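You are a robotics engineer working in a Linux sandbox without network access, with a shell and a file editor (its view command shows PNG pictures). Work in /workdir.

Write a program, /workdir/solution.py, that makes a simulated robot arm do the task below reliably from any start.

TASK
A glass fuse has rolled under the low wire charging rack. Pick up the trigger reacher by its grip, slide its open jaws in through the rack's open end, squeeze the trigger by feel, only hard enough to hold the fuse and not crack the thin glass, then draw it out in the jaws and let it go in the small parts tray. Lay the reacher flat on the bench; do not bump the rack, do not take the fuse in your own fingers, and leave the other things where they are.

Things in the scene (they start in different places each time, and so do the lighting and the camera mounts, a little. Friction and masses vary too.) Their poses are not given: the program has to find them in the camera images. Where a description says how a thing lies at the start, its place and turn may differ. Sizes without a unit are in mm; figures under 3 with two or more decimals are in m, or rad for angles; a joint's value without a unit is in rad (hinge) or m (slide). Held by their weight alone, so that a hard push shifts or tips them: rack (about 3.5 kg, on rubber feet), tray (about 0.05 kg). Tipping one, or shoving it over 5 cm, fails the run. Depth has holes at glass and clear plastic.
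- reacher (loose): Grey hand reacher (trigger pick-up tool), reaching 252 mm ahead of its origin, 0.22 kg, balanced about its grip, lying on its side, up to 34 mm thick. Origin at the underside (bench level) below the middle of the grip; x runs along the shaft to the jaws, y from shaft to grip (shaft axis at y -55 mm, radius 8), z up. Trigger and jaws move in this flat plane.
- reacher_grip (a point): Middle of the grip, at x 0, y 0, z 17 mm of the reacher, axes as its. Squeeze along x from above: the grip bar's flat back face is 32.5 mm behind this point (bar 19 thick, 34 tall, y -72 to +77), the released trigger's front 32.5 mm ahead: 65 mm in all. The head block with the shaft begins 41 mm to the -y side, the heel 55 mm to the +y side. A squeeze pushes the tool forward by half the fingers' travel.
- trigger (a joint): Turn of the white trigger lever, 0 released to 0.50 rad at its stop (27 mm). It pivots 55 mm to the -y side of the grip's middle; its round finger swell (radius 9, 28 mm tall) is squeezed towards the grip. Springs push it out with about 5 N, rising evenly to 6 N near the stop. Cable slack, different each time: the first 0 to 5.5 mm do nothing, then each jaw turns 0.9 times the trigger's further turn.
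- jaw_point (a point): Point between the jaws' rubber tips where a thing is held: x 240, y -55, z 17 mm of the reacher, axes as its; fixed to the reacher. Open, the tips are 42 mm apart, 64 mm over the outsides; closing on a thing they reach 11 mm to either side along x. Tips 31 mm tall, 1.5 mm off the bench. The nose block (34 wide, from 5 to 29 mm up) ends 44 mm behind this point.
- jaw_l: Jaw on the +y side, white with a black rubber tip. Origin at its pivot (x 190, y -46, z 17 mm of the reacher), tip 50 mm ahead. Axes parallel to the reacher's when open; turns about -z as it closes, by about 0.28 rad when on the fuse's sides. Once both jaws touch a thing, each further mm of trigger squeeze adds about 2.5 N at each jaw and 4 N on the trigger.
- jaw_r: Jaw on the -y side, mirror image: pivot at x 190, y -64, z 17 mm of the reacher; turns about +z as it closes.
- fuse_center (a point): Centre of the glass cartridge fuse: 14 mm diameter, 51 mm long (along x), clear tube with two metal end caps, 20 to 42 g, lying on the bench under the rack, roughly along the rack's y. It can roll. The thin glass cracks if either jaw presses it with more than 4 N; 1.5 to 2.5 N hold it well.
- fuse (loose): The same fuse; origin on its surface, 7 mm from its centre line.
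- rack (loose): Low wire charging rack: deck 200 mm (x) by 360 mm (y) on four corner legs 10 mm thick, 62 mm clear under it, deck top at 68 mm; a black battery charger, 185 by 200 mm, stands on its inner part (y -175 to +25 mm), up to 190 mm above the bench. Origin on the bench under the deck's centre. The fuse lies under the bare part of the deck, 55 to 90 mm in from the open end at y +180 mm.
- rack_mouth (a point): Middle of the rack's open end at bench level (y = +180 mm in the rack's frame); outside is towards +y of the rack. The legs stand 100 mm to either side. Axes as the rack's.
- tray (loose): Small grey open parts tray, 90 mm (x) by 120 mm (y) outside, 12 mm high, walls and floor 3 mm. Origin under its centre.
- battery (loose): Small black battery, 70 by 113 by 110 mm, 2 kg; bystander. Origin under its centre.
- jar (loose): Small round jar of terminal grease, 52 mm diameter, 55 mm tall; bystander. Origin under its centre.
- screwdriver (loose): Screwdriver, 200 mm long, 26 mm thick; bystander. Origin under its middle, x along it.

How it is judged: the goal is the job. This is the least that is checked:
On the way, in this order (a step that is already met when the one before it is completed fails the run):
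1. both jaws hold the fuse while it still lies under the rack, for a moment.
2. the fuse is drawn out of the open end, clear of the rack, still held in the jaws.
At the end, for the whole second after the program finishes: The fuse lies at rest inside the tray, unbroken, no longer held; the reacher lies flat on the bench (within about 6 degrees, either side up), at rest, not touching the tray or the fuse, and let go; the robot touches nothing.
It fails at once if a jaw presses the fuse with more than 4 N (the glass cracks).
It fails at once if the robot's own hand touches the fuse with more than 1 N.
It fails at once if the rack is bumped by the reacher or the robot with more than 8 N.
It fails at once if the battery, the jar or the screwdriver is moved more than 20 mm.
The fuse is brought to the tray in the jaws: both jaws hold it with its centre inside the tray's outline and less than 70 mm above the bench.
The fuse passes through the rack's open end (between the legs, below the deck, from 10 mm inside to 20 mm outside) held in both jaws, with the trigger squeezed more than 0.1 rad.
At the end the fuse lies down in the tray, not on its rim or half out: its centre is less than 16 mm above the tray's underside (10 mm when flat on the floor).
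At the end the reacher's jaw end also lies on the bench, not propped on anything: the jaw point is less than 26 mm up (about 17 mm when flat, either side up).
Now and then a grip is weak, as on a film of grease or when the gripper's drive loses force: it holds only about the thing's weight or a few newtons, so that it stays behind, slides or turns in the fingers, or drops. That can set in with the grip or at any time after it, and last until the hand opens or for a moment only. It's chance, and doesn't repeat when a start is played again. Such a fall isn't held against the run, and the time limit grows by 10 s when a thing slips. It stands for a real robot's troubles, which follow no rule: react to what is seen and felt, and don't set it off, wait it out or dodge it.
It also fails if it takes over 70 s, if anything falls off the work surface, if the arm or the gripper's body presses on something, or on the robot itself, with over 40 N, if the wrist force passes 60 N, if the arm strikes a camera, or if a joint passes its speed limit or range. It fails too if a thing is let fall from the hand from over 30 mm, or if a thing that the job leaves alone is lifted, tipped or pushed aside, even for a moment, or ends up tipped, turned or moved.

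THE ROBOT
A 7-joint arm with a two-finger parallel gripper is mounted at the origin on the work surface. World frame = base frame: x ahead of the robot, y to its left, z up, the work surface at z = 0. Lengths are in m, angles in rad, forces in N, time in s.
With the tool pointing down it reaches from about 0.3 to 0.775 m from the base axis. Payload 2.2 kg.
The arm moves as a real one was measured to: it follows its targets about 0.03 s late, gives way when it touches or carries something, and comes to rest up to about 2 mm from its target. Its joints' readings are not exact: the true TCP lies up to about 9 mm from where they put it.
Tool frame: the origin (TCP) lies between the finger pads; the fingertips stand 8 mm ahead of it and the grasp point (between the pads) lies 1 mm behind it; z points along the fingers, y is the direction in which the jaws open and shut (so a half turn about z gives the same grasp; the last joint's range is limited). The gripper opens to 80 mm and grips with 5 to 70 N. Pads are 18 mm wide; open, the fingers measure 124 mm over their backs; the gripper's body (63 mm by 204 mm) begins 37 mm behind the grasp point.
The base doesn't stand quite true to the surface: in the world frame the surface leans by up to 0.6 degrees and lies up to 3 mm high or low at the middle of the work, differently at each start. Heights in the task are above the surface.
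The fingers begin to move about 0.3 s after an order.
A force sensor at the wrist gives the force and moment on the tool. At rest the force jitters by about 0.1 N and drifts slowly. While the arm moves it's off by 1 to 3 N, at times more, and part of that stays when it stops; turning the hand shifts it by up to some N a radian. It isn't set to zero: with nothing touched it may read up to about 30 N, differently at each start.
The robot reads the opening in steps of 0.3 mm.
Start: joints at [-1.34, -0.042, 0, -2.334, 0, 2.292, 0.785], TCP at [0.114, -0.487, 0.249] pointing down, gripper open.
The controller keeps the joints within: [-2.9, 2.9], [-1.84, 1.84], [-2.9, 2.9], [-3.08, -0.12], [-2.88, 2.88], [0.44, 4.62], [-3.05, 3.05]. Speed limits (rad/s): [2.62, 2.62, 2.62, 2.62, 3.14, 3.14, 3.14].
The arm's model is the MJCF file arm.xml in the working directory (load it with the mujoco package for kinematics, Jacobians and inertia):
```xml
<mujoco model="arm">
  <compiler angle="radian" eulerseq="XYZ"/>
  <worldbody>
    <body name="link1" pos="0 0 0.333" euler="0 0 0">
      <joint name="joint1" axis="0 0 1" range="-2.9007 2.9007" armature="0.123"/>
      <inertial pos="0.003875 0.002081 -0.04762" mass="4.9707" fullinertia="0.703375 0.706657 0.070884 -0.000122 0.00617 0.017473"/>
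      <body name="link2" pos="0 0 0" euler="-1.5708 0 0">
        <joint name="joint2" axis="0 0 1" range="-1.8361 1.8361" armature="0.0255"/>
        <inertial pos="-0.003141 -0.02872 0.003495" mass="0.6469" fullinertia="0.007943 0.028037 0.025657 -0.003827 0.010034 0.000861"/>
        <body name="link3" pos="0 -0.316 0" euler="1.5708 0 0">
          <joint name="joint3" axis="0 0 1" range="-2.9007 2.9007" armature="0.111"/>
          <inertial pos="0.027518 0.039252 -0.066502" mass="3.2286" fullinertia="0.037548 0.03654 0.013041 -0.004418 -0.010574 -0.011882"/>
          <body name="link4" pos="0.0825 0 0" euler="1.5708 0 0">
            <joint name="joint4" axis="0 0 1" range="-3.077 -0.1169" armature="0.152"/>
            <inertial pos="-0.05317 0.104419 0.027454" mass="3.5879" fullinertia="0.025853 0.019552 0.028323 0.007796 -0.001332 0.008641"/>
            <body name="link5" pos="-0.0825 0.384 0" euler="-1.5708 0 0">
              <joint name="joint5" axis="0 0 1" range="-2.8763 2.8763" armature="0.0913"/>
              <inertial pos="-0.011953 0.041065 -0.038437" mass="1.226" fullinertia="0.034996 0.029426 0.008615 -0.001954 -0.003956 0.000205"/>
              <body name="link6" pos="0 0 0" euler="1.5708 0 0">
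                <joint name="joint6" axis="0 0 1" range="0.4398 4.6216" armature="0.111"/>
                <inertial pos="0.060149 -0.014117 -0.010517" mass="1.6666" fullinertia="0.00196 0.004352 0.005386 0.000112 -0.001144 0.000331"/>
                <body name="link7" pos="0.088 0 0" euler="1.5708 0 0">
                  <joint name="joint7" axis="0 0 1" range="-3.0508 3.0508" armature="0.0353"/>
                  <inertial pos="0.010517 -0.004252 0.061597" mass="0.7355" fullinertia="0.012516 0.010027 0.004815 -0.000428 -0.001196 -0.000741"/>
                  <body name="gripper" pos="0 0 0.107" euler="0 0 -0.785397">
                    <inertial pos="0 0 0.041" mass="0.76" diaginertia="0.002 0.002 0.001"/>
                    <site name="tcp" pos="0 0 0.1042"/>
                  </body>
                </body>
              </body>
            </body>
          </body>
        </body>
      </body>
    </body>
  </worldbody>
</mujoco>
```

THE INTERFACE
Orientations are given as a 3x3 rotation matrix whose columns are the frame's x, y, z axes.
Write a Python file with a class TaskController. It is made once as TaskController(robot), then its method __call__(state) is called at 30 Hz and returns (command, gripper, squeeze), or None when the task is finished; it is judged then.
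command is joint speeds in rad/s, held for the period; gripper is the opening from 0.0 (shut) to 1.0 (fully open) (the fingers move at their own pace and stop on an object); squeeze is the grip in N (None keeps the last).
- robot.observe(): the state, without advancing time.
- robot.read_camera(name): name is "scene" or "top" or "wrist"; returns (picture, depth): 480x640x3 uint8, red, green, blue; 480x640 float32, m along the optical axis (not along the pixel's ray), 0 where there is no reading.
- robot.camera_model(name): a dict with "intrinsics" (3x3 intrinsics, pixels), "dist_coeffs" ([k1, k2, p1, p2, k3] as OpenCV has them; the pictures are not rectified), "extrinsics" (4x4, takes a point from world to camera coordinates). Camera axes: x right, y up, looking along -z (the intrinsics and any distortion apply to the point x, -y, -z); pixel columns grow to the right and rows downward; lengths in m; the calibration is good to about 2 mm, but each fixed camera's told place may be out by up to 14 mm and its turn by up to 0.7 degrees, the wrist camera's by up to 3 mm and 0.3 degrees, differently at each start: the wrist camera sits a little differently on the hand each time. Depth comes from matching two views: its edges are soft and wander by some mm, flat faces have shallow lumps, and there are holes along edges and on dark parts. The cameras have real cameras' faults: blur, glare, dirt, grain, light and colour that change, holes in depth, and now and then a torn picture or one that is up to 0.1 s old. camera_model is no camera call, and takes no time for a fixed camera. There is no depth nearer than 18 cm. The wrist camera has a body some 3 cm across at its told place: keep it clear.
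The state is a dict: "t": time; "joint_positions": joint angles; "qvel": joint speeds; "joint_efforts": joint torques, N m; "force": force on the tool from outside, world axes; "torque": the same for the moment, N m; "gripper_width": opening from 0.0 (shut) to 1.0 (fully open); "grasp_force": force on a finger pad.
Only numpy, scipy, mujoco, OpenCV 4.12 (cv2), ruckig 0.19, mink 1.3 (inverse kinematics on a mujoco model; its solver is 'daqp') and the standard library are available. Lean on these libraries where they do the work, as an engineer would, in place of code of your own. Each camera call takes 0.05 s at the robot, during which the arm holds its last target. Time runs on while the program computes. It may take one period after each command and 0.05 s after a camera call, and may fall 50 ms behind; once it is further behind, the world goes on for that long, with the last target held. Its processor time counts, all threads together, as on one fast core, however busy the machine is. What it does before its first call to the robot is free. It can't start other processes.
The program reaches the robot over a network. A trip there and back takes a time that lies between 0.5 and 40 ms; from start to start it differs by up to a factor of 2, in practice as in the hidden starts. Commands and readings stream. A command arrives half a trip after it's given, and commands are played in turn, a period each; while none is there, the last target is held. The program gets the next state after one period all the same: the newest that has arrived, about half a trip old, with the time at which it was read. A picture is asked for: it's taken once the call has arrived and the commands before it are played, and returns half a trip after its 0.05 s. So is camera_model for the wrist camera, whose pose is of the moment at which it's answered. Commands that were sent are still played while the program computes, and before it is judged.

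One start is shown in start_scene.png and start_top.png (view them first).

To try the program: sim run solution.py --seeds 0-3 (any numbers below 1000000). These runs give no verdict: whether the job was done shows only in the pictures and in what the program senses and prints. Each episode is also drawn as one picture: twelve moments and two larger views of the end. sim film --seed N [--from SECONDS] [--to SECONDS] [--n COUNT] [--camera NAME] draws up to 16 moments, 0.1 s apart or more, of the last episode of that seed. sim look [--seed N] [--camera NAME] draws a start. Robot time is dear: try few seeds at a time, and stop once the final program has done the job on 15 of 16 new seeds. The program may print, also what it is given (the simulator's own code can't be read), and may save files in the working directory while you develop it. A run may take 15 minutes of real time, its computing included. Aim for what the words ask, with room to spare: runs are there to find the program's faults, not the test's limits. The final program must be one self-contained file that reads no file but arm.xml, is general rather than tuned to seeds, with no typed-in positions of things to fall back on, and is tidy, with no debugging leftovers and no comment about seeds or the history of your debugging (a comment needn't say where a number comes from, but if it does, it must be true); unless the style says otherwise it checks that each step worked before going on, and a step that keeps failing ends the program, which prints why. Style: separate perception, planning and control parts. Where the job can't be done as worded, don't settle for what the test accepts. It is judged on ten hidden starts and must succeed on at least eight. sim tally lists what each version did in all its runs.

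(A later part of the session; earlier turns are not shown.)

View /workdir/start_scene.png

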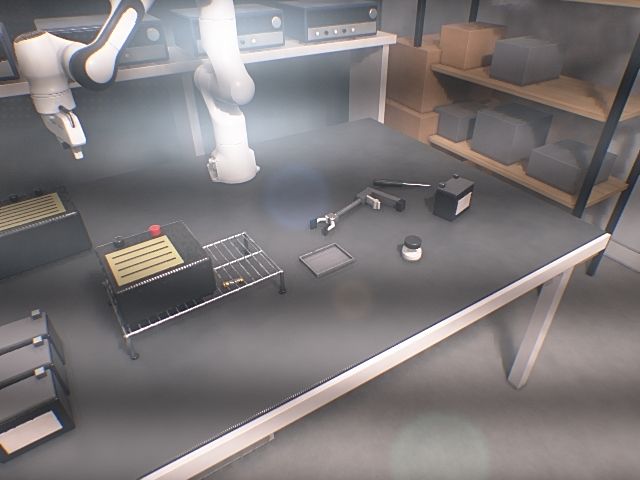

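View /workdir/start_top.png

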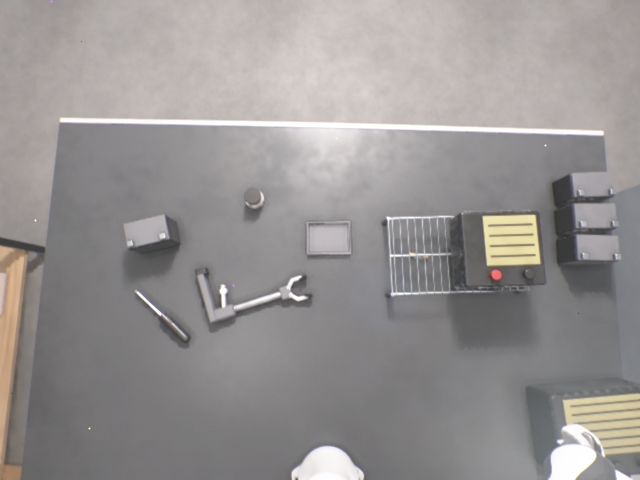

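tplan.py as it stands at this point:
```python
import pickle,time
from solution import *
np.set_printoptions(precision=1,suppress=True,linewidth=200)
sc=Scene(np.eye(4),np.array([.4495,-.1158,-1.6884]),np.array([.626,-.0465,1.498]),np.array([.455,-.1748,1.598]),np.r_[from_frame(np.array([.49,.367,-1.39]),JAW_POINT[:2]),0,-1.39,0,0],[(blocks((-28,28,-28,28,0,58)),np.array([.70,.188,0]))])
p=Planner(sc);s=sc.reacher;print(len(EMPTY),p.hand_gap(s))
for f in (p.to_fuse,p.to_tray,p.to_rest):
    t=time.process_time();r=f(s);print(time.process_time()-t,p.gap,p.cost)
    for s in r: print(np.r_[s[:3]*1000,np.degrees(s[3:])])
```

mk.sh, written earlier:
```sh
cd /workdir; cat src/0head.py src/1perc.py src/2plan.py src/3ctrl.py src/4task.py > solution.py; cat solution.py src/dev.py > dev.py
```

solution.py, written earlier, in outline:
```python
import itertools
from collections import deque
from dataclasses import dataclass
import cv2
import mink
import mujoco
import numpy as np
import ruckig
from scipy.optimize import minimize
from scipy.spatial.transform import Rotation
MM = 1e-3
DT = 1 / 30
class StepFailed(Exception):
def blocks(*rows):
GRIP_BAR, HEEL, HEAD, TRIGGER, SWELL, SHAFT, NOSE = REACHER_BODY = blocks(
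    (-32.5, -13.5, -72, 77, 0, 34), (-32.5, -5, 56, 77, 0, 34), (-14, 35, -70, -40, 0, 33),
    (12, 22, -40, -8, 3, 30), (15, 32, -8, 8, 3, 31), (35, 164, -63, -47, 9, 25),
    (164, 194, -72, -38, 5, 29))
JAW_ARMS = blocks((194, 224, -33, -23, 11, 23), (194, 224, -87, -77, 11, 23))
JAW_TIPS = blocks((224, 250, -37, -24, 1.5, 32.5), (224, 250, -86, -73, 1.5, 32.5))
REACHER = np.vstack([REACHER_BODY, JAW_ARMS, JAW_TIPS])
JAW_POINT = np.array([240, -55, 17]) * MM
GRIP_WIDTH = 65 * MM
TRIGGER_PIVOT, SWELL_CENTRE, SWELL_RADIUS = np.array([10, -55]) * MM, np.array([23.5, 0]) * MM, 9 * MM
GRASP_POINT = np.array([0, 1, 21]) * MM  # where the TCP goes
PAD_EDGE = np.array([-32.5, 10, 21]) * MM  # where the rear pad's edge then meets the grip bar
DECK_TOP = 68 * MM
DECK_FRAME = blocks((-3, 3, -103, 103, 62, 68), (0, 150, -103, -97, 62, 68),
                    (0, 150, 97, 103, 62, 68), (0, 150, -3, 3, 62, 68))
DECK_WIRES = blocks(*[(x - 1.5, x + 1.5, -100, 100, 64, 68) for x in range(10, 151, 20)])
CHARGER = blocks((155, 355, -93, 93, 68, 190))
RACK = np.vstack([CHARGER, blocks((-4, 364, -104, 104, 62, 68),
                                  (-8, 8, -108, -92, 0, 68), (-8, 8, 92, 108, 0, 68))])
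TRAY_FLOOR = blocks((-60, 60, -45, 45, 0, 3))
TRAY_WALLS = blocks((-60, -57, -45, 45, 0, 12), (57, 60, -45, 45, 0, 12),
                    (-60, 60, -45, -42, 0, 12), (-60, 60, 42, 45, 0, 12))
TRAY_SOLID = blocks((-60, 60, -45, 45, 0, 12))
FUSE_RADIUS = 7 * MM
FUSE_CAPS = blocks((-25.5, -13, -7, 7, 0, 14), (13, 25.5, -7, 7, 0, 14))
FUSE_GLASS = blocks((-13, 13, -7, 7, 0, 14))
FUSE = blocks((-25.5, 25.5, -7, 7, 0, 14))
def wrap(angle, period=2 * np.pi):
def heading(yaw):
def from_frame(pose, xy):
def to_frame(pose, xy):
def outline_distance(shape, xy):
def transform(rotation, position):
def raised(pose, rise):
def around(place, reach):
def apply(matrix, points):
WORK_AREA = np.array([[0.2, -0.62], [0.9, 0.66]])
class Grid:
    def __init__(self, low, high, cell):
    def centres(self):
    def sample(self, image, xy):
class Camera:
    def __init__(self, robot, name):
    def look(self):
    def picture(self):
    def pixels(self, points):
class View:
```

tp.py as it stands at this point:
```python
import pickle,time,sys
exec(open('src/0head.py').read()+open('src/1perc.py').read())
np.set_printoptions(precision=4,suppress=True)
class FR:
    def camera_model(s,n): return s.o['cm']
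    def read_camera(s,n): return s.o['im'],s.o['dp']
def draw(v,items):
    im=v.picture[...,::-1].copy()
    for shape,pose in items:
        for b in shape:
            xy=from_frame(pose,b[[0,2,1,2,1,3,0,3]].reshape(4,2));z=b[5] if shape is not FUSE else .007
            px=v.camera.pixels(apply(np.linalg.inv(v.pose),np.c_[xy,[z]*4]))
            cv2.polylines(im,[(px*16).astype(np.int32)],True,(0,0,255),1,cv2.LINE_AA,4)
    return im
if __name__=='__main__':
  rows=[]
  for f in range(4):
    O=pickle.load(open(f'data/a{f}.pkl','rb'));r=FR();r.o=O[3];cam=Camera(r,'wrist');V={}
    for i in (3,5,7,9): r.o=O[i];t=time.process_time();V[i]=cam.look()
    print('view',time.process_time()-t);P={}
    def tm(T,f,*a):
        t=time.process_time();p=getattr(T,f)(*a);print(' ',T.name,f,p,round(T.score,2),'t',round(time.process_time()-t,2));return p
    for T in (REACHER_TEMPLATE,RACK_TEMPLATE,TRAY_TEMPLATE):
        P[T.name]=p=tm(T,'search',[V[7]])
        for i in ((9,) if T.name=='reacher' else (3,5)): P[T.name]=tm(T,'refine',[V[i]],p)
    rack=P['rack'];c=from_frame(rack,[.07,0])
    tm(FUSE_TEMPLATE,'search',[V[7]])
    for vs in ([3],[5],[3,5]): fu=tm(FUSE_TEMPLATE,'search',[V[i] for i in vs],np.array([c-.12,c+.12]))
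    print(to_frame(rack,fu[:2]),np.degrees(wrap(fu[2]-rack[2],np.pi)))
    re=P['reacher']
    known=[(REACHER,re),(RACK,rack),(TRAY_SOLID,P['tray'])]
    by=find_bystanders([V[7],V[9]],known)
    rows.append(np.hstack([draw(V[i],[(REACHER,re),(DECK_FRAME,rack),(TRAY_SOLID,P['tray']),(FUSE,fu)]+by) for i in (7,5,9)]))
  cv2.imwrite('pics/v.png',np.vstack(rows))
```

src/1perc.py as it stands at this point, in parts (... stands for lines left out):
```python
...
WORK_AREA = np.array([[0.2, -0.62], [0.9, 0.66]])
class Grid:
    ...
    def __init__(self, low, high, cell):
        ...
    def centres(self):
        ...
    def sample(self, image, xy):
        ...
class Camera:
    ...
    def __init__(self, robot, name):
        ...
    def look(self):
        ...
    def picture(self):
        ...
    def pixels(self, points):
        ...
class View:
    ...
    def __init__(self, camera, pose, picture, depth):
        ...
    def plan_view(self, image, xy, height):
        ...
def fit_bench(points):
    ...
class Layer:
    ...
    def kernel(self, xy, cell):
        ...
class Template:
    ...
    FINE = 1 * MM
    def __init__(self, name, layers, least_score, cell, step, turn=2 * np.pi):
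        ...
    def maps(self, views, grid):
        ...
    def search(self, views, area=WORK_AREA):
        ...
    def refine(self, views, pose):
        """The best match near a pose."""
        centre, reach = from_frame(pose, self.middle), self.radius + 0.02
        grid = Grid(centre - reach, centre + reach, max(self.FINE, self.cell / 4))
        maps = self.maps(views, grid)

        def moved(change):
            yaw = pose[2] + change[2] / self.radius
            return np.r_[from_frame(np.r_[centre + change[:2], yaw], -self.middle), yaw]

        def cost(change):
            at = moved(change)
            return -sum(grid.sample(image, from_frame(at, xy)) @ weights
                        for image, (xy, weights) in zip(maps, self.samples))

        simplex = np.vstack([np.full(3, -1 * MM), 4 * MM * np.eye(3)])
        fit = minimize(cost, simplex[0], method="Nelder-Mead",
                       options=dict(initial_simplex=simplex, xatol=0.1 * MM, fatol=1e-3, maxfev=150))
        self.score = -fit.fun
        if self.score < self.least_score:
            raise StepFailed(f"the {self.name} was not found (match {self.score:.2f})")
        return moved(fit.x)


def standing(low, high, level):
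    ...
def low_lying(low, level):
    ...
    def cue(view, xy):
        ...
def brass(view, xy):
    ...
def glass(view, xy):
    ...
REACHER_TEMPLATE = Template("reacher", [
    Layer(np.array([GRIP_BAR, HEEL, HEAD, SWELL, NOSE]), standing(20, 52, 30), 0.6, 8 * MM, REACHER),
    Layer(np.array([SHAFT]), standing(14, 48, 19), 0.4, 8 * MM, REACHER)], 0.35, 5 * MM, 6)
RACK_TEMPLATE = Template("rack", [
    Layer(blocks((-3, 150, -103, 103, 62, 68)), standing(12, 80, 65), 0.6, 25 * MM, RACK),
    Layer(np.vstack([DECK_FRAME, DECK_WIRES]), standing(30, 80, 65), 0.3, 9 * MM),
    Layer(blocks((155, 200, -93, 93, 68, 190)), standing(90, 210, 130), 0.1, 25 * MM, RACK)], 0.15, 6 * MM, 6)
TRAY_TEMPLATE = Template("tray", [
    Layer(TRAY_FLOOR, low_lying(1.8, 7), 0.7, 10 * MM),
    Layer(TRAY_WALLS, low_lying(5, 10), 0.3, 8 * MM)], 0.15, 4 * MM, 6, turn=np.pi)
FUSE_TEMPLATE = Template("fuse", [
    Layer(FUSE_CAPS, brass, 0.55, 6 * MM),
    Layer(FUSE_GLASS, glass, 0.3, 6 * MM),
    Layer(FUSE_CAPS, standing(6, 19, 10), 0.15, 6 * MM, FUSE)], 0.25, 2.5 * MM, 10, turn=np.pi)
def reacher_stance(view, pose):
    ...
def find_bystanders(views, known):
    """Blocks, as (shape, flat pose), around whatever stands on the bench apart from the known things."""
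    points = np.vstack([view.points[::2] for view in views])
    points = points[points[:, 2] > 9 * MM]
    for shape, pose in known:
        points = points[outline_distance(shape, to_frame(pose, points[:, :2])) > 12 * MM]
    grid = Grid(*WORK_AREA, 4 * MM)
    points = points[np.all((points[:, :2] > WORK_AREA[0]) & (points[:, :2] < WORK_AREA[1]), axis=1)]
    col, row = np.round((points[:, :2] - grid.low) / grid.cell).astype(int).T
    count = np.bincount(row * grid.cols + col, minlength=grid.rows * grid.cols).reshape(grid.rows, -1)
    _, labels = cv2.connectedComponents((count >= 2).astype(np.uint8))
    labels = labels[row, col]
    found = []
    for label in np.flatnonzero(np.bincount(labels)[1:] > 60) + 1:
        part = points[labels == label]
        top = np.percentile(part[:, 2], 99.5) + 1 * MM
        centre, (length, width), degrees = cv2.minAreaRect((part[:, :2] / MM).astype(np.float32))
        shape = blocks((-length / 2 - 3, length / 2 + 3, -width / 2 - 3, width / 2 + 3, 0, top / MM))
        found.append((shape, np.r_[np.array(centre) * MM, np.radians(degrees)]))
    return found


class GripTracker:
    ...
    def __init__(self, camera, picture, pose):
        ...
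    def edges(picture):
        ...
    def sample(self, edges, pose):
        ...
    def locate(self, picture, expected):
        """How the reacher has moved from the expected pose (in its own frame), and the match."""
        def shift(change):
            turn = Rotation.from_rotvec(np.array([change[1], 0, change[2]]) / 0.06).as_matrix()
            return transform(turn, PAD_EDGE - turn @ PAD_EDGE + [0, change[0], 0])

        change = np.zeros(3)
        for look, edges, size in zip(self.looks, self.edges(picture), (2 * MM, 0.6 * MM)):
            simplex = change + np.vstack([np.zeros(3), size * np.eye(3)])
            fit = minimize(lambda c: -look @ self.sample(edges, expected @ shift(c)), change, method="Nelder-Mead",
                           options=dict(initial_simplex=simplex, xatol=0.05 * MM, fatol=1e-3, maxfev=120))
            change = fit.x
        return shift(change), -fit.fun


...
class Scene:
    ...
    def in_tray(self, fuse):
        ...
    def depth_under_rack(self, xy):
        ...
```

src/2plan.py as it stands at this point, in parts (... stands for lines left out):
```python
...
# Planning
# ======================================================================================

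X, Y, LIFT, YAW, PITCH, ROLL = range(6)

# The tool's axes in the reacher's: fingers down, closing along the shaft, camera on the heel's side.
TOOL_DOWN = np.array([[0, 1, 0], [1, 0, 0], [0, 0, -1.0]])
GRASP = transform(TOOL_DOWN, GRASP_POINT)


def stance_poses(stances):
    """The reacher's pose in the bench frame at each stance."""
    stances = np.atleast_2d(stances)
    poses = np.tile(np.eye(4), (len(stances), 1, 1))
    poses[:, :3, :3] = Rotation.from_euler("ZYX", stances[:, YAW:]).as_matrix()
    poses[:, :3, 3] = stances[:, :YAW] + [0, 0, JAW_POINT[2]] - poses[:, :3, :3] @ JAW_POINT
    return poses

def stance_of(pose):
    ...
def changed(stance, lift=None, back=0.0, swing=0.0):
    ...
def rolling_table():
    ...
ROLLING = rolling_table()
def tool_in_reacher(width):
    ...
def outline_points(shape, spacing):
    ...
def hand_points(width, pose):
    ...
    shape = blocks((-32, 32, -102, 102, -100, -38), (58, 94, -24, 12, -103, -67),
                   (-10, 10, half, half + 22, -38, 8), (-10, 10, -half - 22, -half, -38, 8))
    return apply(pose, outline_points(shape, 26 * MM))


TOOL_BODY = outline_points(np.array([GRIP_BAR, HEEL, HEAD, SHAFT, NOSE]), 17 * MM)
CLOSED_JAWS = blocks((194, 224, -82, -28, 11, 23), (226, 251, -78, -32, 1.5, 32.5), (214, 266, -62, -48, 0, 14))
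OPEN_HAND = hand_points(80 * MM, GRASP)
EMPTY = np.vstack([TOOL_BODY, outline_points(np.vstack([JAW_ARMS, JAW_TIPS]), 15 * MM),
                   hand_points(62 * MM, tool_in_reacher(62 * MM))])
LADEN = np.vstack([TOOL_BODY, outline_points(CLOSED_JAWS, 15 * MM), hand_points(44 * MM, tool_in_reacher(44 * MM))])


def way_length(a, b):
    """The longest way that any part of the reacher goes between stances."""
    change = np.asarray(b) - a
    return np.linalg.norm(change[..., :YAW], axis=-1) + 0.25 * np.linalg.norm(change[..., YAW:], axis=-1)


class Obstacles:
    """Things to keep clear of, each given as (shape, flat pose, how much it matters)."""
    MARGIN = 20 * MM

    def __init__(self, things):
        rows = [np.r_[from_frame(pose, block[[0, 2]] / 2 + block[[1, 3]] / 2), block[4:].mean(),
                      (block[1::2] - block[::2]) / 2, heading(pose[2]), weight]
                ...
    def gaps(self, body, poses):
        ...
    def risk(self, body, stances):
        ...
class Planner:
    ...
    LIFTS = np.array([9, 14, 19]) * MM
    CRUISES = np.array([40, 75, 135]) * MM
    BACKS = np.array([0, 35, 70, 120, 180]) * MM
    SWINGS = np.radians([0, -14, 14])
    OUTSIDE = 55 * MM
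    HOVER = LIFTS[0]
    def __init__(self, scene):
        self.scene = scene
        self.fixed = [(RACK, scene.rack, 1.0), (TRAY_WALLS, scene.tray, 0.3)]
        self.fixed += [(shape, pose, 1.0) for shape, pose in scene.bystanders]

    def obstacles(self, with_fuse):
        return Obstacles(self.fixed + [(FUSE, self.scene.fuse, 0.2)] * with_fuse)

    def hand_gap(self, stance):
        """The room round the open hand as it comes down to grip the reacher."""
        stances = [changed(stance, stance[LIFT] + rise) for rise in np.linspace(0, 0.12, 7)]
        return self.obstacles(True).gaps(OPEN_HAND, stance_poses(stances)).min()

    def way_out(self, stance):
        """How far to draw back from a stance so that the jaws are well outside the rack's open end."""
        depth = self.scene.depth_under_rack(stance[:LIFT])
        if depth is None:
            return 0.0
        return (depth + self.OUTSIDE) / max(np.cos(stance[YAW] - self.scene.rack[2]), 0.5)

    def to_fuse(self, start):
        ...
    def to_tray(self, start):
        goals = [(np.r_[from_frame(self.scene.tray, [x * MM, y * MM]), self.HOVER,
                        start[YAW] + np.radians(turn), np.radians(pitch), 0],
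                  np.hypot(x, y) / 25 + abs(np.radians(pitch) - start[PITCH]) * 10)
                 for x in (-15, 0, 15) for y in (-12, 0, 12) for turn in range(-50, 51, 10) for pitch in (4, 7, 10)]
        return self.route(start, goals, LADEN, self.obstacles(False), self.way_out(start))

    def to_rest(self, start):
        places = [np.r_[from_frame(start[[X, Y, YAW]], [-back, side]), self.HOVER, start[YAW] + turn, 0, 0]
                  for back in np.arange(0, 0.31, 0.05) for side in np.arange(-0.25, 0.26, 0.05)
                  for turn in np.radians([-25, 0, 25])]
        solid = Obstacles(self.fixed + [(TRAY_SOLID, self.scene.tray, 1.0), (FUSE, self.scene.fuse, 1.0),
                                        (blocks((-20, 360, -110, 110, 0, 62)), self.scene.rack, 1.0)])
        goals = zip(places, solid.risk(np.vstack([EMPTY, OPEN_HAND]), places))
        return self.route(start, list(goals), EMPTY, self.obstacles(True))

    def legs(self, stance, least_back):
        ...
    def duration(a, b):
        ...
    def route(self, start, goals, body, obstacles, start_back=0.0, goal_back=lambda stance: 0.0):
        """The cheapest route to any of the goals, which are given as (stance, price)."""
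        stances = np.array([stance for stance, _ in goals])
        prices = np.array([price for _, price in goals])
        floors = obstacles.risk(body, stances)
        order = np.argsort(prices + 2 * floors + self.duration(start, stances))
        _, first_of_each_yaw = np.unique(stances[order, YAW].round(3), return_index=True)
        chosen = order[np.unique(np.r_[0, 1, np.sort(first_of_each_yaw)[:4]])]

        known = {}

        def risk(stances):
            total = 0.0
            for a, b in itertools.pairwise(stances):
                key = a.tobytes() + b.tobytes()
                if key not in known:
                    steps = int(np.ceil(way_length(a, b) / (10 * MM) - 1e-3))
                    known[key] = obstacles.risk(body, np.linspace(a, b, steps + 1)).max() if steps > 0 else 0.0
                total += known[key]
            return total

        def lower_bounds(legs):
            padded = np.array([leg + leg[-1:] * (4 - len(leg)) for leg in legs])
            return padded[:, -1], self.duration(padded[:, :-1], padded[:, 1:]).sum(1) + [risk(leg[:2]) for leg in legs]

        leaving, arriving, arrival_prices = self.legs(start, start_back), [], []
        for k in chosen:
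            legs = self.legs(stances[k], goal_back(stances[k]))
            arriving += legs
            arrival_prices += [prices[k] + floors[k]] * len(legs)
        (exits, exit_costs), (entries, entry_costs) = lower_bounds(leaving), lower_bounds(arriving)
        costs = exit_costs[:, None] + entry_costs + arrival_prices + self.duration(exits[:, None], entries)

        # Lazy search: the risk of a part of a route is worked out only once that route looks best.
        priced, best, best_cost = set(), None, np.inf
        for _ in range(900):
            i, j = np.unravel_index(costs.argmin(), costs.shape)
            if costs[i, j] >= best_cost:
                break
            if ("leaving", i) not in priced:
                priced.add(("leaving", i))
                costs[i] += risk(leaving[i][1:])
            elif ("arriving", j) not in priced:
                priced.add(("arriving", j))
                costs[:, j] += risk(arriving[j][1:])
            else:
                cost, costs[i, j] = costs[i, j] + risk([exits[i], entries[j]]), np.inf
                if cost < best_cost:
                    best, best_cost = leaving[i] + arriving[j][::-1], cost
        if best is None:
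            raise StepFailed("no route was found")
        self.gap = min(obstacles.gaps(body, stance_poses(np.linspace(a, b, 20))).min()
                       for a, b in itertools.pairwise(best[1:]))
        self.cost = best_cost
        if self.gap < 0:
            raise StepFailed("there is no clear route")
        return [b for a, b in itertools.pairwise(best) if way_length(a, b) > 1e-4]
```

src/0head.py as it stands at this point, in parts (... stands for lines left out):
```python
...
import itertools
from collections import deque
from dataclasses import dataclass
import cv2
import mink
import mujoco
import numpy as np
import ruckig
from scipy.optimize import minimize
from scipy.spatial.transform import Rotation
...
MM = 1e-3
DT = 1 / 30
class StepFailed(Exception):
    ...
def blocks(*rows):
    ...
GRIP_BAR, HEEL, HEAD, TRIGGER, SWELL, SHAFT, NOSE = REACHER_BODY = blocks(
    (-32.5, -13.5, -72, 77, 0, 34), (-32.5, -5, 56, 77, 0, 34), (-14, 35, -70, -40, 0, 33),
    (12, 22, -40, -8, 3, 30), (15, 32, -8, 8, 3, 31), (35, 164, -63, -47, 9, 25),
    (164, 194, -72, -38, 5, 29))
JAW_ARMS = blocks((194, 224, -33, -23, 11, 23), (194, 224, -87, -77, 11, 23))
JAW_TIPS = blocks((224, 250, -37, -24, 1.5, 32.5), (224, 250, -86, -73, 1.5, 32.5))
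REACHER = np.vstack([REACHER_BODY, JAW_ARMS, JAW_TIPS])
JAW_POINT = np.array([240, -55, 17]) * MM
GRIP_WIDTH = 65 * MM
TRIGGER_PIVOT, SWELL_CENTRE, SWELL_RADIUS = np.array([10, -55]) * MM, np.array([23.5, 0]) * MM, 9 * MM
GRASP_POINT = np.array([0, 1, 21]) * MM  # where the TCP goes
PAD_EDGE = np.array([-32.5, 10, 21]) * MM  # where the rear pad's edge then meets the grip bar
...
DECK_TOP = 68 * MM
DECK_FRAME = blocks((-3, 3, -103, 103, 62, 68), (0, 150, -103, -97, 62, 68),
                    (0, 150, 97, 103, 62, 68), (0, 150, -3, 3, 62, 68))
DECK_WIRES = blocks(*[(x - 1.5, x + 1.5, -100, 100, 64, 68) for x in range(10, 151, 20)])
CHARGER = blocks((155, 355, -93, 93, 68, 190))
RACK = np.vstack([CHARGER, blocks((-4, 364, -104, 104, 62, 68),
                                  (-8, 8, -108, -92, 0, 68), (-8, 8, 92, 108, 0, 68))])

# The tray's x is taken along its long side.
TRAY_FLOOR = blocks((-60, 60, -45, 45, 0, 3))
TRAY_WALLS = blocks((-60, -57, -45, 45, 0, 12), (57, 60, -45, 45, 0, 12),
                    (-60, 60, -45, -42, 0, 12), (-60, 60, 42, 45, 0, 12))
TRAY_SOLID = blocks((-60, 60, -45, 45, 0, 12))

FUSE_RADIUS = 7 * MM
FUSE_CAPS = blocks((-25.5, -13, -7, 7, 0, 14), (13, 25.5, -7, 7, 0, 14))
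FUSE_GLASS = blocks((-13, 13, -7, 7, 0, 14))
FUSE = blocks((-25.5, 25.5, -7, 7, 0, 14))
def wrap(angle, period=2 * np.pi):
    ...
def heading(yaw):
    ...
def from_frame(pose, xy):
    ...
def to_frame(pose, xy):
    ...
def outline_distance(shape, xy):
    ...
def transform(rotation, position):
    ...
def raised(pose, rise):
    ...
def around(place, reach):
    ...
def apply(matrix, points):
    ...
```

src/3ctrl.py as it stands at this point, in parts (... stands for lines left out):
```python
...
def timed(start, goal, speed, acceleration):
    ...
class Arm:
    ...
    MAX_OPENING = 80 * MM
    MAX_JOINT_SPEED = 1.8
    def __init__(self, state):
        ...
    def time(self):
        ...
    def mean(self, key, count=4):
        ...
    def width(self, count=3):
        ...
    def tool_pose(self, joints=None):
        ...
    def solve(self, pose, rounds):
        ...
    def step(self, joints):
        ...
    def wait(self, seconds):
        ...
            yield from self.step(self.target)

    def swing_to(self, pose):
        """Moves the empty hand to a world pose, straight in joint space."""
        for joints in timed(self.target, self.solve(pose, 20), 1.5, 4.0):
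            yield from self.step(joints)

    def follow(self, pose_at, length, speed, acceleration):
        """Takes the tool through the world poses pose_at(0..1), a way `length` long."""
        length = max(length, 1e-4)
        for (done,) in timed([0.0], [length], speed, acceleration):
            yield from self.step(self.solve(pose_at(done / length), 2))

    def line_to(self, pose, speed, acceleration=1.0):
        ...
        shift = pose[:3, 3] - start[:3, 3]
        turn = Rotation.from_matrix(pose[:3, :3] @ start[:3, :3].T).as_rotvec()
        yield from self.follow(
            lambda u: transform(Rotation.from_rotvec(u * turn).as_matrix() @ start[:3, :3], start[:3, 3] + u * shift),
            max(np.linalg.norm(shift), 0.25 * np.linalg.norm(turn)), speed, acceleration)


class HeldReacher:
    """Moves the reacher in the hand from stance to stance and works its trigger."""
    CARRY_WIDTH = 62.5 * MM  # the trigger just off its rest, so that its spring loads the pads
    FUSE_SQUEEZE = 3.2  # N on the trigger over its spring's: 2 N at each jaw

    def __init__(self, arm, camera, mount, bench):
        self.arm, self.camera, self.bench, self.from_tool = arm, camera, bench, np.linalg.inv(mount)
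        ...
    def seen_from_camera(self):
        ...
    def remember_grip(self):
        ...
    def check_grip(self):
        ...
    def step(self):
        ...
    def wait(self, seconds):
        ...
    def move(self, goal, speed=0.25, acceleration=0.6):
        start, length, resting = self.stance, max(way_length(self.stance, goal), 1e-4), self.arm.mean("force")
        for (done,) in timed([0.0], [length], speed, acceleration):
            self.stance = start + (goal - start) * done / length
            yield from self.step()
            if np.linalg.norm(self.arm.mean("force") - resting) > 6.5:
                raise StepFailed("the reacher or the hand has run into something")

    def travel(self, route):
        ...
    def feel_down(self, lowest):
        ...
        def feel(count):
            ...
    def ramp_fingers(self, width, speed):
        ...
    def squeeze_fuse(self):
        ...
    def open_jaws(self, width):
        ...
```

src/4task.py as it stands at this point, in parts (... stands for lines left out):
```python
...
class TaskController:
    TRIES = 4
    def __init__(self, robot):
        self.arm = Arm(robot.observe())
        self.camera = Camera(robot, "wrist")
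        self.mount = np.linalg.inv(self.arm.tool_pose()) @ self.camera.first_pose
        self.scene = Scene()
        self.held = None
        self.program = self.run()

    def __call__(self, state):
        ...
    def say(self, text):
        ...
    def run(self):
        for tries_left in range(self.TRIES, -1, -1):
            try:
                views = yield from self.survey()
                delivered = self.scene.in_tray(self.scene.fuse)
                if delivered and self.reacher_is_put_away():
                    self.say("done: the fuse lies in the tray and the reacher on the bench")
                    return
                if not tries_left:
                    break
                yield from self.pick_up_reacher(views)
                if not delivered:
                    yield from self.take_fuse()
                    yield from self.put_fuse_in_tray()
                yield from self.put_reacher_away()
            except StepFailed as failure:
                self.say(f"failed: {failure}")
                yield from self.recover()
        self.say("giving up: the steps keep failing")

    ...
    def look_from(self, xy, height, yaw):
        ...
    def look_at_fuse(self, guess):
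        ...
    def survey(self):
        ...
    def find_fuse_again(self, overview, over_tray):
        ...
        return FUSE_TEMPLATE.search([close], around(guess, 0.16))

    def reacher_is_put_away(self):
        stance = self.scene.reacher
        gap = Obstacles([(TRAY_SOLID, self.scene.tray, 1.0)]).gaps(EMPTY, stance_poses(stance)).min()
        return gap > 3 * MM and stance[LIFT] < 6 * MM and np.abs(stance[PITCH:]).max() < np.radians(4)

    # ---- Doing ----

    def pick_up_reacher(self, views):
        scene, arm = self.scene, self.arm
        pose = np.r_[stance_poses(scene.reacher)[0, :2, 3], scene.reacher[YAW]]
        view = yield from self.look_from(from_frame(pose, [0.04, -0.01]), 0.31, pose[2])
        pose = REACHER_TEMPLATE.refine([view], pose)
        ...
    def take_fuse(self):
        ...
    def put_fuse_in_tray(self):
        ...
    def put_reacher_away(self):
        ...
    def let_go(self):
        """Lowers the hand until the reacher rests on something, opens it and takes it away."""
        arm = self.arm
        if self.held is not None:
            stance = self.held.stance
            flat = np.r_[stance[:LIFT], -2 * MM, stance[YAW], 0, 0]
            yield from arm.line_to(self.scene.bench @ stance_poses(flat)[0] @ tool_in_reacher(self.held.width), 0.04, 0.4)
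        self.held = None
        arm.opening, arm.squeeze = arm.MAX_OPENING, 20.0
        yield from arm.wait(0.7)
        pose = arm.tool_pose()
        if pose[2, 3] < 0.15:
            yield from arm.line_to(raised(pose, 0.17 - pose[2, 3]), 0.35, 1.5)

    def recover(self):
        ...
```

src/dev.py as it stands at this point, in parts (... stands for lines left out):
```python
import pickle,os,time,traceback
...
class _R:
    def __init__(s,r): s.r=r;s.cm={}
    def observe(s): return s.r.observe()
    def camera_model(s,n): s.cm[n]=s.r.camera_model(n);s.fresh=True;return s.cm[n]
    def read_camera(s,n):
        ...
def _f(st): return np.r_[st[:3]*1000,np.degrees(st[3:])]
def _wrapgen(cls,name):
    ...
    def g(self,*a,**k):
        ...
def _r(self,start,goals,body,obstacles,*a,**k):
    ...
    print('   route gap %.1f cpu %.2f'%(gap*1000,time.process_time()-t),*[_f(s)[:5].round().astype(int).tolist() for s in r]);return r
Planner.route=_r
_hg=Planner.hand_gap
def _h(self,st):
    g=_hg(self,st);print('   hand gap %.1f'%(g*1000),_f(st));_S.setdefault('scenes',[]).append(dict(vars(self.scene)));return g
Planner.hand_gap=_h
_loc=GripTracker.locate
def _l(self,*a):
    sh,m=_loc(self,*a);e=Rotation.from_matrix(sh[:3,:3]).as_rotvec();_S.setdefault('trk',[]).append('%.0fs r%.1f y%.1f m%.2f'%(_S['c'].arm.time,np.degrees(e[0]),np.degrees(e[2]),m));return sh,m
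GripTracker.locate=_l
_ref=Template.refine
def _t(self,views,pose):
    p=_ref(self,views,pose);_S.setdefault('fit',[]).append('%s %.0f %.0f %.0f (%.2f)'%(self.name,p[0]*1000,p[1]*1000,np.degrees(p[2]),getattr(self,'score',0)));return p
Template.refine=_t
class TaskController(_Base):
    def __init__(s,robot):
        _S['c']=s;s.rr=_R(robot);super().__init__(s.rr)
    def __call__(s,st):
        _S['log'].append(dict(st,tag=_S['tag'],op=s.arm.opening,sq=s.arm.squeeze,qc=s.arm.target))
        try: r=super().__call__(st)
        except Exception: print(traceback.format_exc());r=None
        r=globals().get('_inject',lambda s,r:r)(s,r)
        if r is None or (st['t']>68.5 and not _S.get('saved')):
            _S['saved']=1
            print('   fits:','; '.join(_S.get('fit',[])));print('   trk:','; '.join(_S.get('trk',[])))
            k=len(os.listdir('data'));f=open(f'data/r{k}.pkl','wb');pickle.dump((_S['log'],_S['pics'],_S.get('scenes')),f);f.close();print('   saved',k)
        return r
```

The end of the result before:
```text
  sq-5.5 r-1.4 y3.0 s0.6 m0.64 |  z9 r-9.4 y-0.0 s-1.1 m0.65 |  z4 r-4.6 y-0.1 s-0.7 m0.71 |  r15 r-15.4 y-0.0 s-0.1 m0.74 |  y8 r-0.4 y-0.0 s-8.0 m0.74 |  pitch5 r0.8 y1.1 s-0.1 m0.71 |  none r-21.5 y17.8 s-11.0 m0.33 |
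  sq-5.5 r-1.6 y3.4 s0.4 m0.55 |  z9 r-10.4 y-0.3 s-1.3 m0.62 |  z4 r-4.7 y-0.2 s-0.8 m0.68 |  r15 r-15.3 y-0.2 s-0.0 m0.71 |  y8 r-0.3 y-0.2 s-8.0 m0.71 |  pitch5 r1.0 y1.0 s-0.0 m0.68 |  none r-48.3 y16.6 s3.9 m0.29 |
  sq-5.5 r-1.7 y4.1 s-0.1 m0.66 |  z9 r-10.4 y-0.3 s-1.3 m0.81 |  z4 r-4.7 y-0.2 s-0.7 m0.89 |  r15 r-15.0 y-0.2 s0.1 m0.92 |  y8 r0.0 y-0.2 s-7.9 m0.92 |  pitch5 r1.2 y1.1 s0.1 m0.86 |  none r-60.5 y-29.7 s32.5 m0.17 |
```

```bash
cd /workdir; python - <<'E'
def sub(s,a,b):
    assert s.count(a)==1,(a,s.count(a));return s.replace(a,b)
s=open('src/1perc.py').read()
s=sub(s,'''        self.score = -fit.fun
        if self.score < self.least_score:
            raise StepFailed(f"the {self.name} was not found (match {self.score:.2f})")''','''        if -fit.fun < self.least_score:
            raise StepFailed(f"the {self.name} was not found (match {-fit.fun:.2f})")''')
s=sub(s,'''        """How the reacher has moved from the expected pose (in its own frame), and the match."""''','''        """The reacher's slide along the grip bar, roll and turn away from the expected pose, and the match."""
        lever = 0.06
''')
s=sub(s,"change[2]]) / 0.06)","change[2]]) / lever)")
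s=sub(s,"return shift(change), -fit.fun","return change[0], change[1] / lever, change[2] / lever, -fit.fun")
s=sub(s,"points[:, 2] > 9 * MM","points[:, 2] > 6.5 * MM");s=sub(s,"[1:] > 60)","[1:] > 30)")
open('src/1perc.py','w').write(s)

s=open('src/2plan.py').read()
s=sub(s,"GRASP = transform(TOOL_DOWN, GRASP_POINT)\n","""GRASP = transform(TOOL_DOWN, GRASP_POINT)
# A hold across the shaft, for sliding the reacher to where there is room for the hand at its grip.
SHAFT_GRASP = transform(np.diag([-1.0, 1, -1]), np.array([75, -55, 18]) * MM)
SHAFT_OPENING = 50 * MM
""")
s=sub(s,"OPEN_HAND = hand_points(80 * MM, GRASP)\n","OPEN_HAND = hand_points(80 * MM, GRASP)\nHAND_ON_SHAFT = hand_points(SHAFT_OPENING, SHAFT_GRASP)\n")
s=sub(s,'''EMPTY = np.vstack([TOOL_BODY, outline_points(np.vstack([JAW_ARMS, JAW_TIPS]), 15 * MM),
                   hand_points(62 * MM, tool_in_reacher(62 * MM))])''','''TOOL = np.vstack([TOOL_BODY, outline_points(np.vstack([JAW_ARMS, JAW_TIPS]), 15 * MM)])
EMPTY = np.vstack([TOOL, hand_points(62 * MM, tool_in_reacher(62 * MM))])''')
a=s.index('    def hand_gap');b=s.index('    def way_out')
s=s[:a]+'''    def hand_gap(self, stance, hand=OPEN_HAND):
        """The room round the open hand as it comes down on the reacher."""
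        poses = np.array([raised(stance_poses(stance)[0], rise) for rise in np.linspace(0, 0.12, 7)])
        return self.obstacles(True).gaps(hand, poses).min()

    def slide_clear(self, start):
        """The nearest stance along the bench at which the hand has room at the grip."""
        obstacles, body = self.obstacles(True), np.vstack([TOOL, HAND_ON_SHAFT])
        least_gap = min(obstacles.gaps(body, stance_poses(start)).min() - 1 * MM, 8 * MM)
        shifts = sorted(itertools.product(np.arange(-0.12, 0.121, 0.015), repeat=2), key=np.linalg.norm)
        if self.hand_gap(start, HAND_ON_SHAFT) > 0:
            for shift in shifts:
                goal = start + np.r_[shift, 0, 0, 0, 0]
                if (self.hand_gap(goal) > 15 * MM and obstacles.risk(OPEN_HAND, goal)[0] < 5
                        and obstacles.gaps(body, stance_poses(np.linspace(start, goal, 12))).min() > least_gap):
                    return goal
        return None

'''+s[b:]
s=sub(s,"[x * MM, y * MM]), self.HOVER,","[x * MM, y * MM]), self.HOVER + TRAY_FLOOR[0, 5],")
a=s.index('    def to_rest');b=s.index('    def legs')
s=s[:a]+'''    def to_rest(self, start, for_good):
        """A route to a free place on the bench; one for good is away from the rack and the fuse too."""
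        places = [np.r_[from_frame(start[[X, Y, YAW]], [-back, side]), self.HOVER, start[YAW] + turn, 0, 0]
                  for back in np.arange(0, 0.31, 0.05) for side in np.linspace(-0.25, 0.25, 11)
                  for turn in np.radians([-25, 0, 25])]
        ground = self.fixed + [(TRAY_SOLID, self.scene.tray, 1.0)]
        if for_good:
            ground += [(FUSE, self.scene.fuse, 1.0), (UNDER_RACK, self.scene.rack, 1.0)]
        prices = Obstacles(ground).risk(np.vstack([TOOL, OPEN_HAND]), [changed(place, 0.0) for place in places])
        return self.route(start, list(zip(places, prices)), EMPTY, self.obstacles(for_good))

'''+s[b:]
a=s.index('        self.gap = min(');b=s.index('        return [b for a, b in')
s=s[:a]+'''        way = np.vstack([np.linspace(a, b, 20) for a, b in itertools.pairwise(best[1:])])
        if obstacles.gaps(body, stance_poses(way))[:, obstacles.rows[:, -1] >= 1].min() < 0:
            raise StepFailed("there is no clear route")
'''+s[b:]
s=sub(s,'''each given as (shape, flat pose, how much it matters)."""''','''each given as (shape, flat pose, weight); those of weight 1 must not be touched."""''')
open('src/2plan.py','w').write(s)
s=open('src/0head.py').read()
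s=sub(s,"\n# The tray's x","UNDER_RACK = blocks((-20, 360, -110, 110, 0, 62))\n\n# The tray's x")
open('src/0head.py','w').write(s)

s=open('src/3ctrl.py').read()
s=s[:s.index('class HeldReacher')]
s=sub(s,'''        for (done,) in timed([0.0], [length], speed, acceleration):
            yield from self.step(self.solve(pose_at(done / length), 2))
''','''        resting = self.mean("force")
        for (done,) in timed([0.0], [length], speed, acceleration):
            yield from self.step(self.solve(pose_at(done / length), 2))
            if np.linalg.norm(self.mean("force") - resting) > 18:
                raise StepFailed("the hand has run into something")
''')
a=s.index('    def follow(')
s=s[:a]+'''    def line_to(self, pose, speed, acceleration, most_force=np.inf):
        """Moves the tool straight to a world pose, unless it meets more than a force."""
        start, resting = self.tool_pose(), self.mean("force")
        shift = pose[:3, 3] - start[:3, 3]
        turn = Rotation.from_matrix(pose[:3, :3] @ start[:3, :3].T).as_rotvec()
        length = max(np.linalg.norm(shift), 0.25 * np.linalg.norm(turn), 1e-4)
        for (done,) in timed([0.0], [length], speed, acceleration):
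            rotation = Rotation.from_rotvec(turn * done / length).as_matrix() @ start[:3, :3]
            yield from self.step(self.solve(transform(rotation, start[:3, 3] + shift * done / length), 2))
            if np.linalg.norm(self.mean("force", 3) - resting) > most_force:
                raise StepFailed("the hand has run into something")

    def set_fingers(self, opening, squeeze, seconds):
        self.opening, self.squeeze = opening, squeeze
        yield from self.wait(seconds)


class HeldReacher:
    """Moves the reacher in the hand from stance to stance and works its trigger."""
    CARRY_WIDTH = 62.5 * MM  # the trigger just off its rest, so that its spring loads the pads
    SPRING_FORCE = 3.0  # N: less than the spring ever gives while the reacher is held
    FUSE_SQUEEZE = 3.3  # N on the trigger over its spring's: about 2 N at each jaw

    def __init__(self, arm, camera, mount, bench):
        self.arm, self.camera, self.bench, self.from_tool = arm, camera, bench, np.linalg.inv(mount)
        self.width = arm.width()
        self.stance = stance_of(np.linalg.inv(bench) @ arm.tool_pose() @ np.linalg.inv(tool_in_reacher(self.width)))
        self.least_force = self.SPRING_FORCE
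        self.remember_grip()

    def seen_from_camera(self):
        return self.from_tool @ np.linalg.inv(tool_in_reacher(self.width))

    def remember_grip(self):
        self.tracker = GripTracker(self.camera, self.camera.picture(), self.seen_from_camera())

    def check_grip(self, turns=(-2, 2)):
        """Looks whether the reacher still sits in the fingers as it did; a second picture confirms a slip."""
        if self.arm.width() > self.CARRY_WIDTH + 1.5 * MM:
            raise StepFailed("the trigger has pushed the fingers open")
        for _ in range(2):
            slide, roll, turn, match = self.tracker.locate(self.camera.picture(), self.seen_from_camera())
            roll, turn = np.degrees([roll, turn])
            if match > 0.25 and abs(slide) < 4 * MM and abs(roll) < 7 and turns[0] < turn < turns[1]:
                return
        raise StepFailed(f"the reacher has slipped in the fingers (slide {slide / MM:.0f} mm, "
                         f"roll {roll:.0f} deg, turn {turn:.0f} deg, match {match:.2f})")

    def step(self):
        """One period of keeping the reacher at its stance, whatever the fingers' opening."""
        if self.arm.mean("grasp_force", 3) < self.least_force:
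            raise StepFailed("the grip has gone slack")
        self.width += np.clip(0.4 * (self.arm.width(1) - self.width), -0.7 * MM, 0.7 * MM)
        pose = self.bench @ stance_poses(self.stance)[0] @ tool_in_reacher(self.width)
        yield from self.arm.step(self.arm.solve(pose, 2))

    def wait(self, seconds):
        for _ in range(round(seconds / DT)):
            yield from self.step()

    def glide(self, goal, speed, acceleration, most_force):
        """Moves straight to a stance; stops and returns False on meeting more than a force."""
        start, length, resting = self.stance, max(way_length(self.stance, goal), 1e-4), self.arm.mean("force", 6)
        for (done,) in timed([0.0], [length], speed, acceleration):
            self.stance = start + (goal - start) * done / length
            yield from self.step()
            if np.linalg.norm(self.arm.mean("force") - resting) > most_force:
                return False
        return True

    def move(self, goal):
        change = goal - self.stance
        sideways = abs(heading(goal[YAW] + np.pi / 2) @ change[:LIFT]) > 0.03
        upright = np.linalg.norm(change[:LIFT]) < 1 * MM
        if not (yield from self.glide(goal, 0.25 if sideways else 0.16, 0.4 if upright else 0.6, 6.0)):
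            raise StepFailed("the reacher or the hand has run into something")

    def rise(self, height):
        yield from self.move(changed(self.stance, self.stance[LIFT] + height))

    def travel(self, route):
        for stance in route:
            yield from self.move(stance)
            self.check_grip()

    def feel_down(self, lowest):
        """Lowers the jaws until they touch, which shows in the pads' force or the wrist's moment."""
        def feel(count):
            return self.arm.mean("grasp_force", count), self.arm.mean("torque", 2 * count) @ across

        across = np.r_[heading(self.stance[YAW] + np.pi / 2), 0]
        yield from self.wait(0.4)
        free_force, free_moment = feel(3)
        while self.stance[LIFT] > lowest:
            self.stance = changed(self.stance, self.stance[LIFT] - 9 * MM * DT)
            yield from self.step()
            force, moment = feel(2)
            if abs(force - free_force) > 0.05 or moment < free_moment - 0.05:
                return
        raise StepFailed("the jaws have felt nothing beneath them")

    def ramp_fingers(self, width, speed):
        while abs(self.arm.opening - width) > 1e-6:
            self.arm.opening += np.clip(width - self.arm.opening, -speed * DT, speed * DT)
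            yield from self.step()

    def squeeze_fuse(self):
        """Closes the jaws until the trigger stiffens; the gripper's force limit then holds it there."""
        arm = self.arm
        arm.squeeze = 8.0
        yield from self.ramp_fingers(51 * MM, 16 * MM)
        yield from self.ramp_fingers(49 * MM, 5 * MM)
        spring = arm.mean("grasp_force", 2)
        if not 4.5 < spring < 6.8:
            raise StepFailed(f"the trigger does not feel free ({spring:.1f} N)")
        while arm.mean("grasp_force", 2) < spring + 1.2:
            if arm.width() < 39 * MM:
                raise StepFailed("the jaws have closed on nothing")
            if arm.width() - arm.opening > 6 * MM:
                raise StepFailed("the fingers cannot pull the trigger")
            arm.opening -= 5 * MM * DT
            yield from self.step()
        arm.opening = arm.width(1) - 2.5 * MM
        yield from self.wait(0.2)
        arm.squeeze = spring + self.FUSE_SQUEEZE
        yield from self.wait(0.4)
        self.least_force = spring + 1.2
        if arm.width() < 39 * MM:
            raise StepFailed("the jaws have closed on nothing")
        # The camera now sees the bar's other side, which makes the turn read about 2 degrees low.
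        self.check_grip(turns=(-5, 1))
        self.remember_grip()

    def open_jaws(self, width):
        self.least_force = self.SPRING_FORCE
        self.arm.opening = max(self.arm.opening, self.width - 1 * MM)
        yield from self.ramp_fingers(width, 18 * MM)
        yield from self.wait(0.45)
        self.remember_grip()

    def set_down(self):
        """Levels the reacher and lowers it until something carries it."""
        self.least_force = 0.0
        yield from self.glide(np.r_[self.stance[:LIFT], -3 * MM, self.stance[YAW], 0, 0], 0.03, 0.4, 4.0)


'''
open('src/3ctrl.py','w').write(s)

s=open('src/4task.py').read()
s=sub(s,"    TRIES = 4\n","    TRIES = 4\n    LAST_LOOK = 64.0  # s: any later and a look at the result would overrun the time allowed\n")
s=sub(s,"        self.held = None\n        self.program","        self.planner = self.held = None\n        self.program")
s=sub(s,'''                yield from self.put_reacher_away()
''','''                yield from self.put_reacher_away()
                if self.arm.time > self.LAST_LOOK:
                    self.say("done, with no time left to look at the result")
                    return
''')
s=sub(s,".gaps(EMPTY, stance_poses(stance))",".gaps(TOOL, stance_poses(stance))")
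s=s[:s.index('    # ---- Doing')]+'''    def study_reacher(self, views):
        """Measures the reacher, the bench and the bystanders from close above the grip."""
        scene = self.scene
        pose = np.r_[stance_poses(scene.reacher)[0, :2, 3], scene.reacher[YAW]]
        view = yield from self.look_from(from_frame(pose, [0.04, -0.01]), 0.31, pose[2])
        pose = REACHER_TEMPLATE.refine([view], pose)
        scene.bench, scene.reacher = view.bench, reacher_stance(view, pose)
        if views:
            known = [(REACHER, pose), (RACK, scene.rack), (TRAY_SOLID, scene.tray), (FUSE, scene.fuse)]
            scene.bystanders = find_bystanders(views + [view], known)
        self.planner = Planner(scene)

    # ---- Doing ----

    def in_world(self, stance, grasp):
        return self.scene.bench @ stance_poses(stance)[0] @ grasp

    def come_down_on(self, pose):
        yield from self.arm.line_to(raised(pose, 0.12), 0.4, 2.0)
        yield from self.arm.wait(0.1)
        yield from self.arm.line_to(pose, 0.2, 0.6, most_force=12)

    def slide_reacher(self, goal):
        arm, grasp = self.arm, self.in_world(self.scene.reacher, SHAFT_GRASP)
        self.say("sliding the reacher to where the hand has room at its grip")
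        arm.opening = SHAFT_OPENING
        yield from arm.swing_to(raised(grasp, 0.16))
        yield from self.come_down_on(grasp)
        yield from arm.set_fingers(0.0, 25.0, 0.9)
        if not 12 * MM < arm.width() < 20 * MM:
            raise StepFailed("the fingers did not get a hold on the shaft")
        yield from arm.line_to(raised(self.in_world(goal, SHAFT_GRASP), 1 * MM), 0.1, 0.4, most_force=12)
        yield from self.let_go(SHAFT_OPENING)
        self.scene.reacher = goal

    def pick_up_reacher(self, views):
        arm = self.arm
        yield from self.study_reacher(views)
        if self.planner.hand_gap(self.scene.reacher) < 6 * MM:
            goal = self.planner.slide_clear(self.scene.reacher)
            if goal is not None:
                yield from self.slide_reacher(goal)
                yield from self.study_reacher(None)
        if self.planner.hand_gap(self.scene.reacher) < 0:
            raise StepFailed("there is no room for the hand at the grip")
        arm.opening = arm.MAX_OPENING
        yield from self.come_down_on(self.in_world(self.scene.reacher, GRASP))
        yield from arm.set_fingers(GRIP_WIDTH + 1.5 * MM, 9.0, 0.25)
        yield from arm.set_fingers(HeldReacher.CARRY_WIDTH, 9.0, 0.7)
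        if arm.mean("grasp_force") < HeldReacher.SPRING_FORCE or abs(arm.width() - arm.opening) > 1.2 * MM:
            raise StepFailed("the fingers did not get a hold on the grip")
        self.held = HeldReacher(arm, self.camera, self.mount, self.scene.bench)
        self.say("holding the reacher")

    def take_fuse(self):
        held = self.held
        yield from held.travel(self.planner.to_fuse(held.stance))
        yield from held.feel_down(-10 * MM)
        yield from held.rise(2 * MM)
        yield from held.squeeze_fuse()
        self.say(f"holding the fuse with {self.arm.mean('grasp_force'):.1f} N on the trigger")

    def put_fuse_in_tray(self):
        held = self.held
        yield from held.travel(self.planner.to_tray(held.stance))
        yield from held.feel_down(-6 * MM)
        yield from held.rise(2 * MM)
        self.scene.fuse = held.stance[[X, Y, YAW]]
        yield from held.open_jaws(held.width + 9 * MM)
        self.say("let the fuse go in the tray")
        yield from held.move(changed(held.stance, Planner.LIFTS[-1]))

    def put_reacher_away(self):
        held = self.held
        yield from held.open_jaws(HeldReacher.CARRY_WIDTH)
        yield from held.travel(self.planner.to_rest(held.stance, for_good=True))
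        yield from held.set_down()
        yield from self.let_go(Arm.MAX_OPENING)
        self.say("laid the reacher down")

    def let_go(self, opening):
        """Opens the hand and lifts it clear of the things on the bench."""
        arm, self.held = self.arm, None
        pose = arm.tool_pose()
        if pose[2, 3] < 0.16:
            yield from arm.set_fingers(opening, 20.0, 0.7)
            yield from arm.line_to(raised(pose, 0.17 - pose[2, 3]), 0.35, 1.5)

    def recover(self):
        """Puts the reacher down at the nearest free place if it is still in the fingers, and frees the hand."""
        held, arm = self.held, self.arm
        if held is not None:
            # Fingers that close further could snap the jaws shut on a fuse that has slipped.
            arm.opening = max(arm.opening, min(arm.width(1) - 0.5 * MM, HeldReacher.CARRY_WIDTH))
            held.least_force = 1.0
            try:
                yield from arm.wait(0.2)
                for stance in self.planner.to_rest(held.stance, for_good=False):
                    yield from held.move(stance)
            except StepFailed as failure:
                self.say(f"putting the reacher down where it is: {failure}")
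            if arm.mean("grasp_force") > held.least_force:
                yield from held.set_down()
        yield from self.let_go(Arm.MAX_OPENING if arm.opening > 0 else SHAFT_OPENING)
'''
open('src/4task.py','w').write(s)

s=open('src/dev.py').read()
a=s.index('def _l(');b=s.index('GripTracker.locate=_l')
s=s[:a]+'''def _l(self,*a):
    r=_loc(self,*a);_S.setdefault('trk',[]).append('%.0fs r%.1f y%.1f m%.2f'%(_S['c'].arm.time,np.degrees(r[1]),np.degrees(r[2]),r[3]));return r
_min=minimize
def minimize(*a,**k):
    r=_min(*a,**k);_S['score']=-r.fun;return r
_fd=HeldReacher.feel_down
def _fd2(self,*a):
    yield from _fd(self,*a);print('   touch %.1f'%(self.stance[2]*1000))
HeldReacher.feel_down=_fd2
'''+s[b:]
s=s.replace("getattr(self,'score',0)","_S['score']")
a=s.index('_hg=');b=s.index('_loc=')
s=s[:a]+'''_sr=_Base.study_reacher
def _h(self,v):
    yield from _sr(self,v);st=self.scene.reacher;print('   hand gap %.1f'%(self.planner.hand_gap(st)*1000),_f(st),len(self.scene.bystanders));_S.setdefault('scenes',[]).append(dict(vars(self.scene)))
_Base.study_reacher=_h
'''+s[b:]
open('src/dev.py','w').write(s)
E
sh mk.sh; cat > tplan.py <<'E'
import pickle,time,sys
from solution import *
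np.set_printoptions(precision=1,suppress=True,linewidth=200)
F=lambda s:np.r_[s[:3]*1000,np.degrees(s[3:5])].round().astype(int).tolist()
for k in sys.argv[1:]:
    sc=Scene(**pickle.load(open(f'data/r{k}.pkl','rb'))[2][0]);p=Planner(sc);s=sc.reacher;print(k,p.hand_gap(s))
    if p.hand_gap(s)<.006: t=time.process_time();g=p.slide_clear(s);print(F(s),F(g),time.process_time()-t);s=g
    for f,body,wf in ((p.to_fuse,EMPTY,1),(p.to_tray,LADEN,0),(lambda s:p.to_rest(s,True),EMPTY,1)):
        t=time.process_time();r=f(s);t=time.process_time()-t;w=[s]+r;ob=p.obstacles(wf)
        G=ob.gaps(body,stance_poses(np.vstack([np.linspace(a,b,30) for a,b in zip(w,w[1:])]))).min(0)
        print('  %.2f'%t,np.minimum(G*1000,99).round().astype(int),*map(F,r));s=changed(r[-1],0 if wf else .019)
        if not wf: sc.fuse=s[[0,1,3]]
E
OMP_NUM_THREADS=1 python tplan.py 7 8
```

```text
7 -0.01972552388906479
[485, 83, 0, -110, 0] [485, 38, 0, -110, 0] 0.02014450000000001
  0.51 [99 19 54 62 99 24 99 19 99  9 99 99 99 11] [485, 38, 9, -110, 0] [487, -30, 9, -77, 4] [514, -153, 9, -77, 4]
  0.69 [32  5 57 11 99  5 17  5 99 99 92 20 85] [514, -153, 9, -77, 4] [460, 87, 9, -63, 4] [460, 87, 40, -63, 4] [610, -188, 12, -57, 4]
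  0.28 [25  9 99  6 99  6 14  7 99 99 99 99 99 11] [502, -19, 14, -82, 0] [502, -19, 9, -82, 0]
8 -0.02245183475315571
[564, 52, 0, -82, 0] [519, 52, 0, -82, 0] 0.01817477000000034
  0.04 [99 19 99 34 99 83 99 83 99 99 22 47 11] [519, 52, 9, -82, 0] [434, -137, 9, -97, 4] [416, -281, 9, -97, 4]
  0.28 [99 19 99 15 33 16 19 16 99 92 99 99] [416, -281, 9, -97, 4] [449, -18, 9, -97, 4] [615, -212, 40, -97, 10] [615, -212, 12, -97, 10]
  0.16 [99 33 99 28 99 22 13 13 99 45 99 99 12] [615, -212, 40, -97, 10] [578, -107, 40, -97, 0] [578, -107, 9, -97, 0]
```

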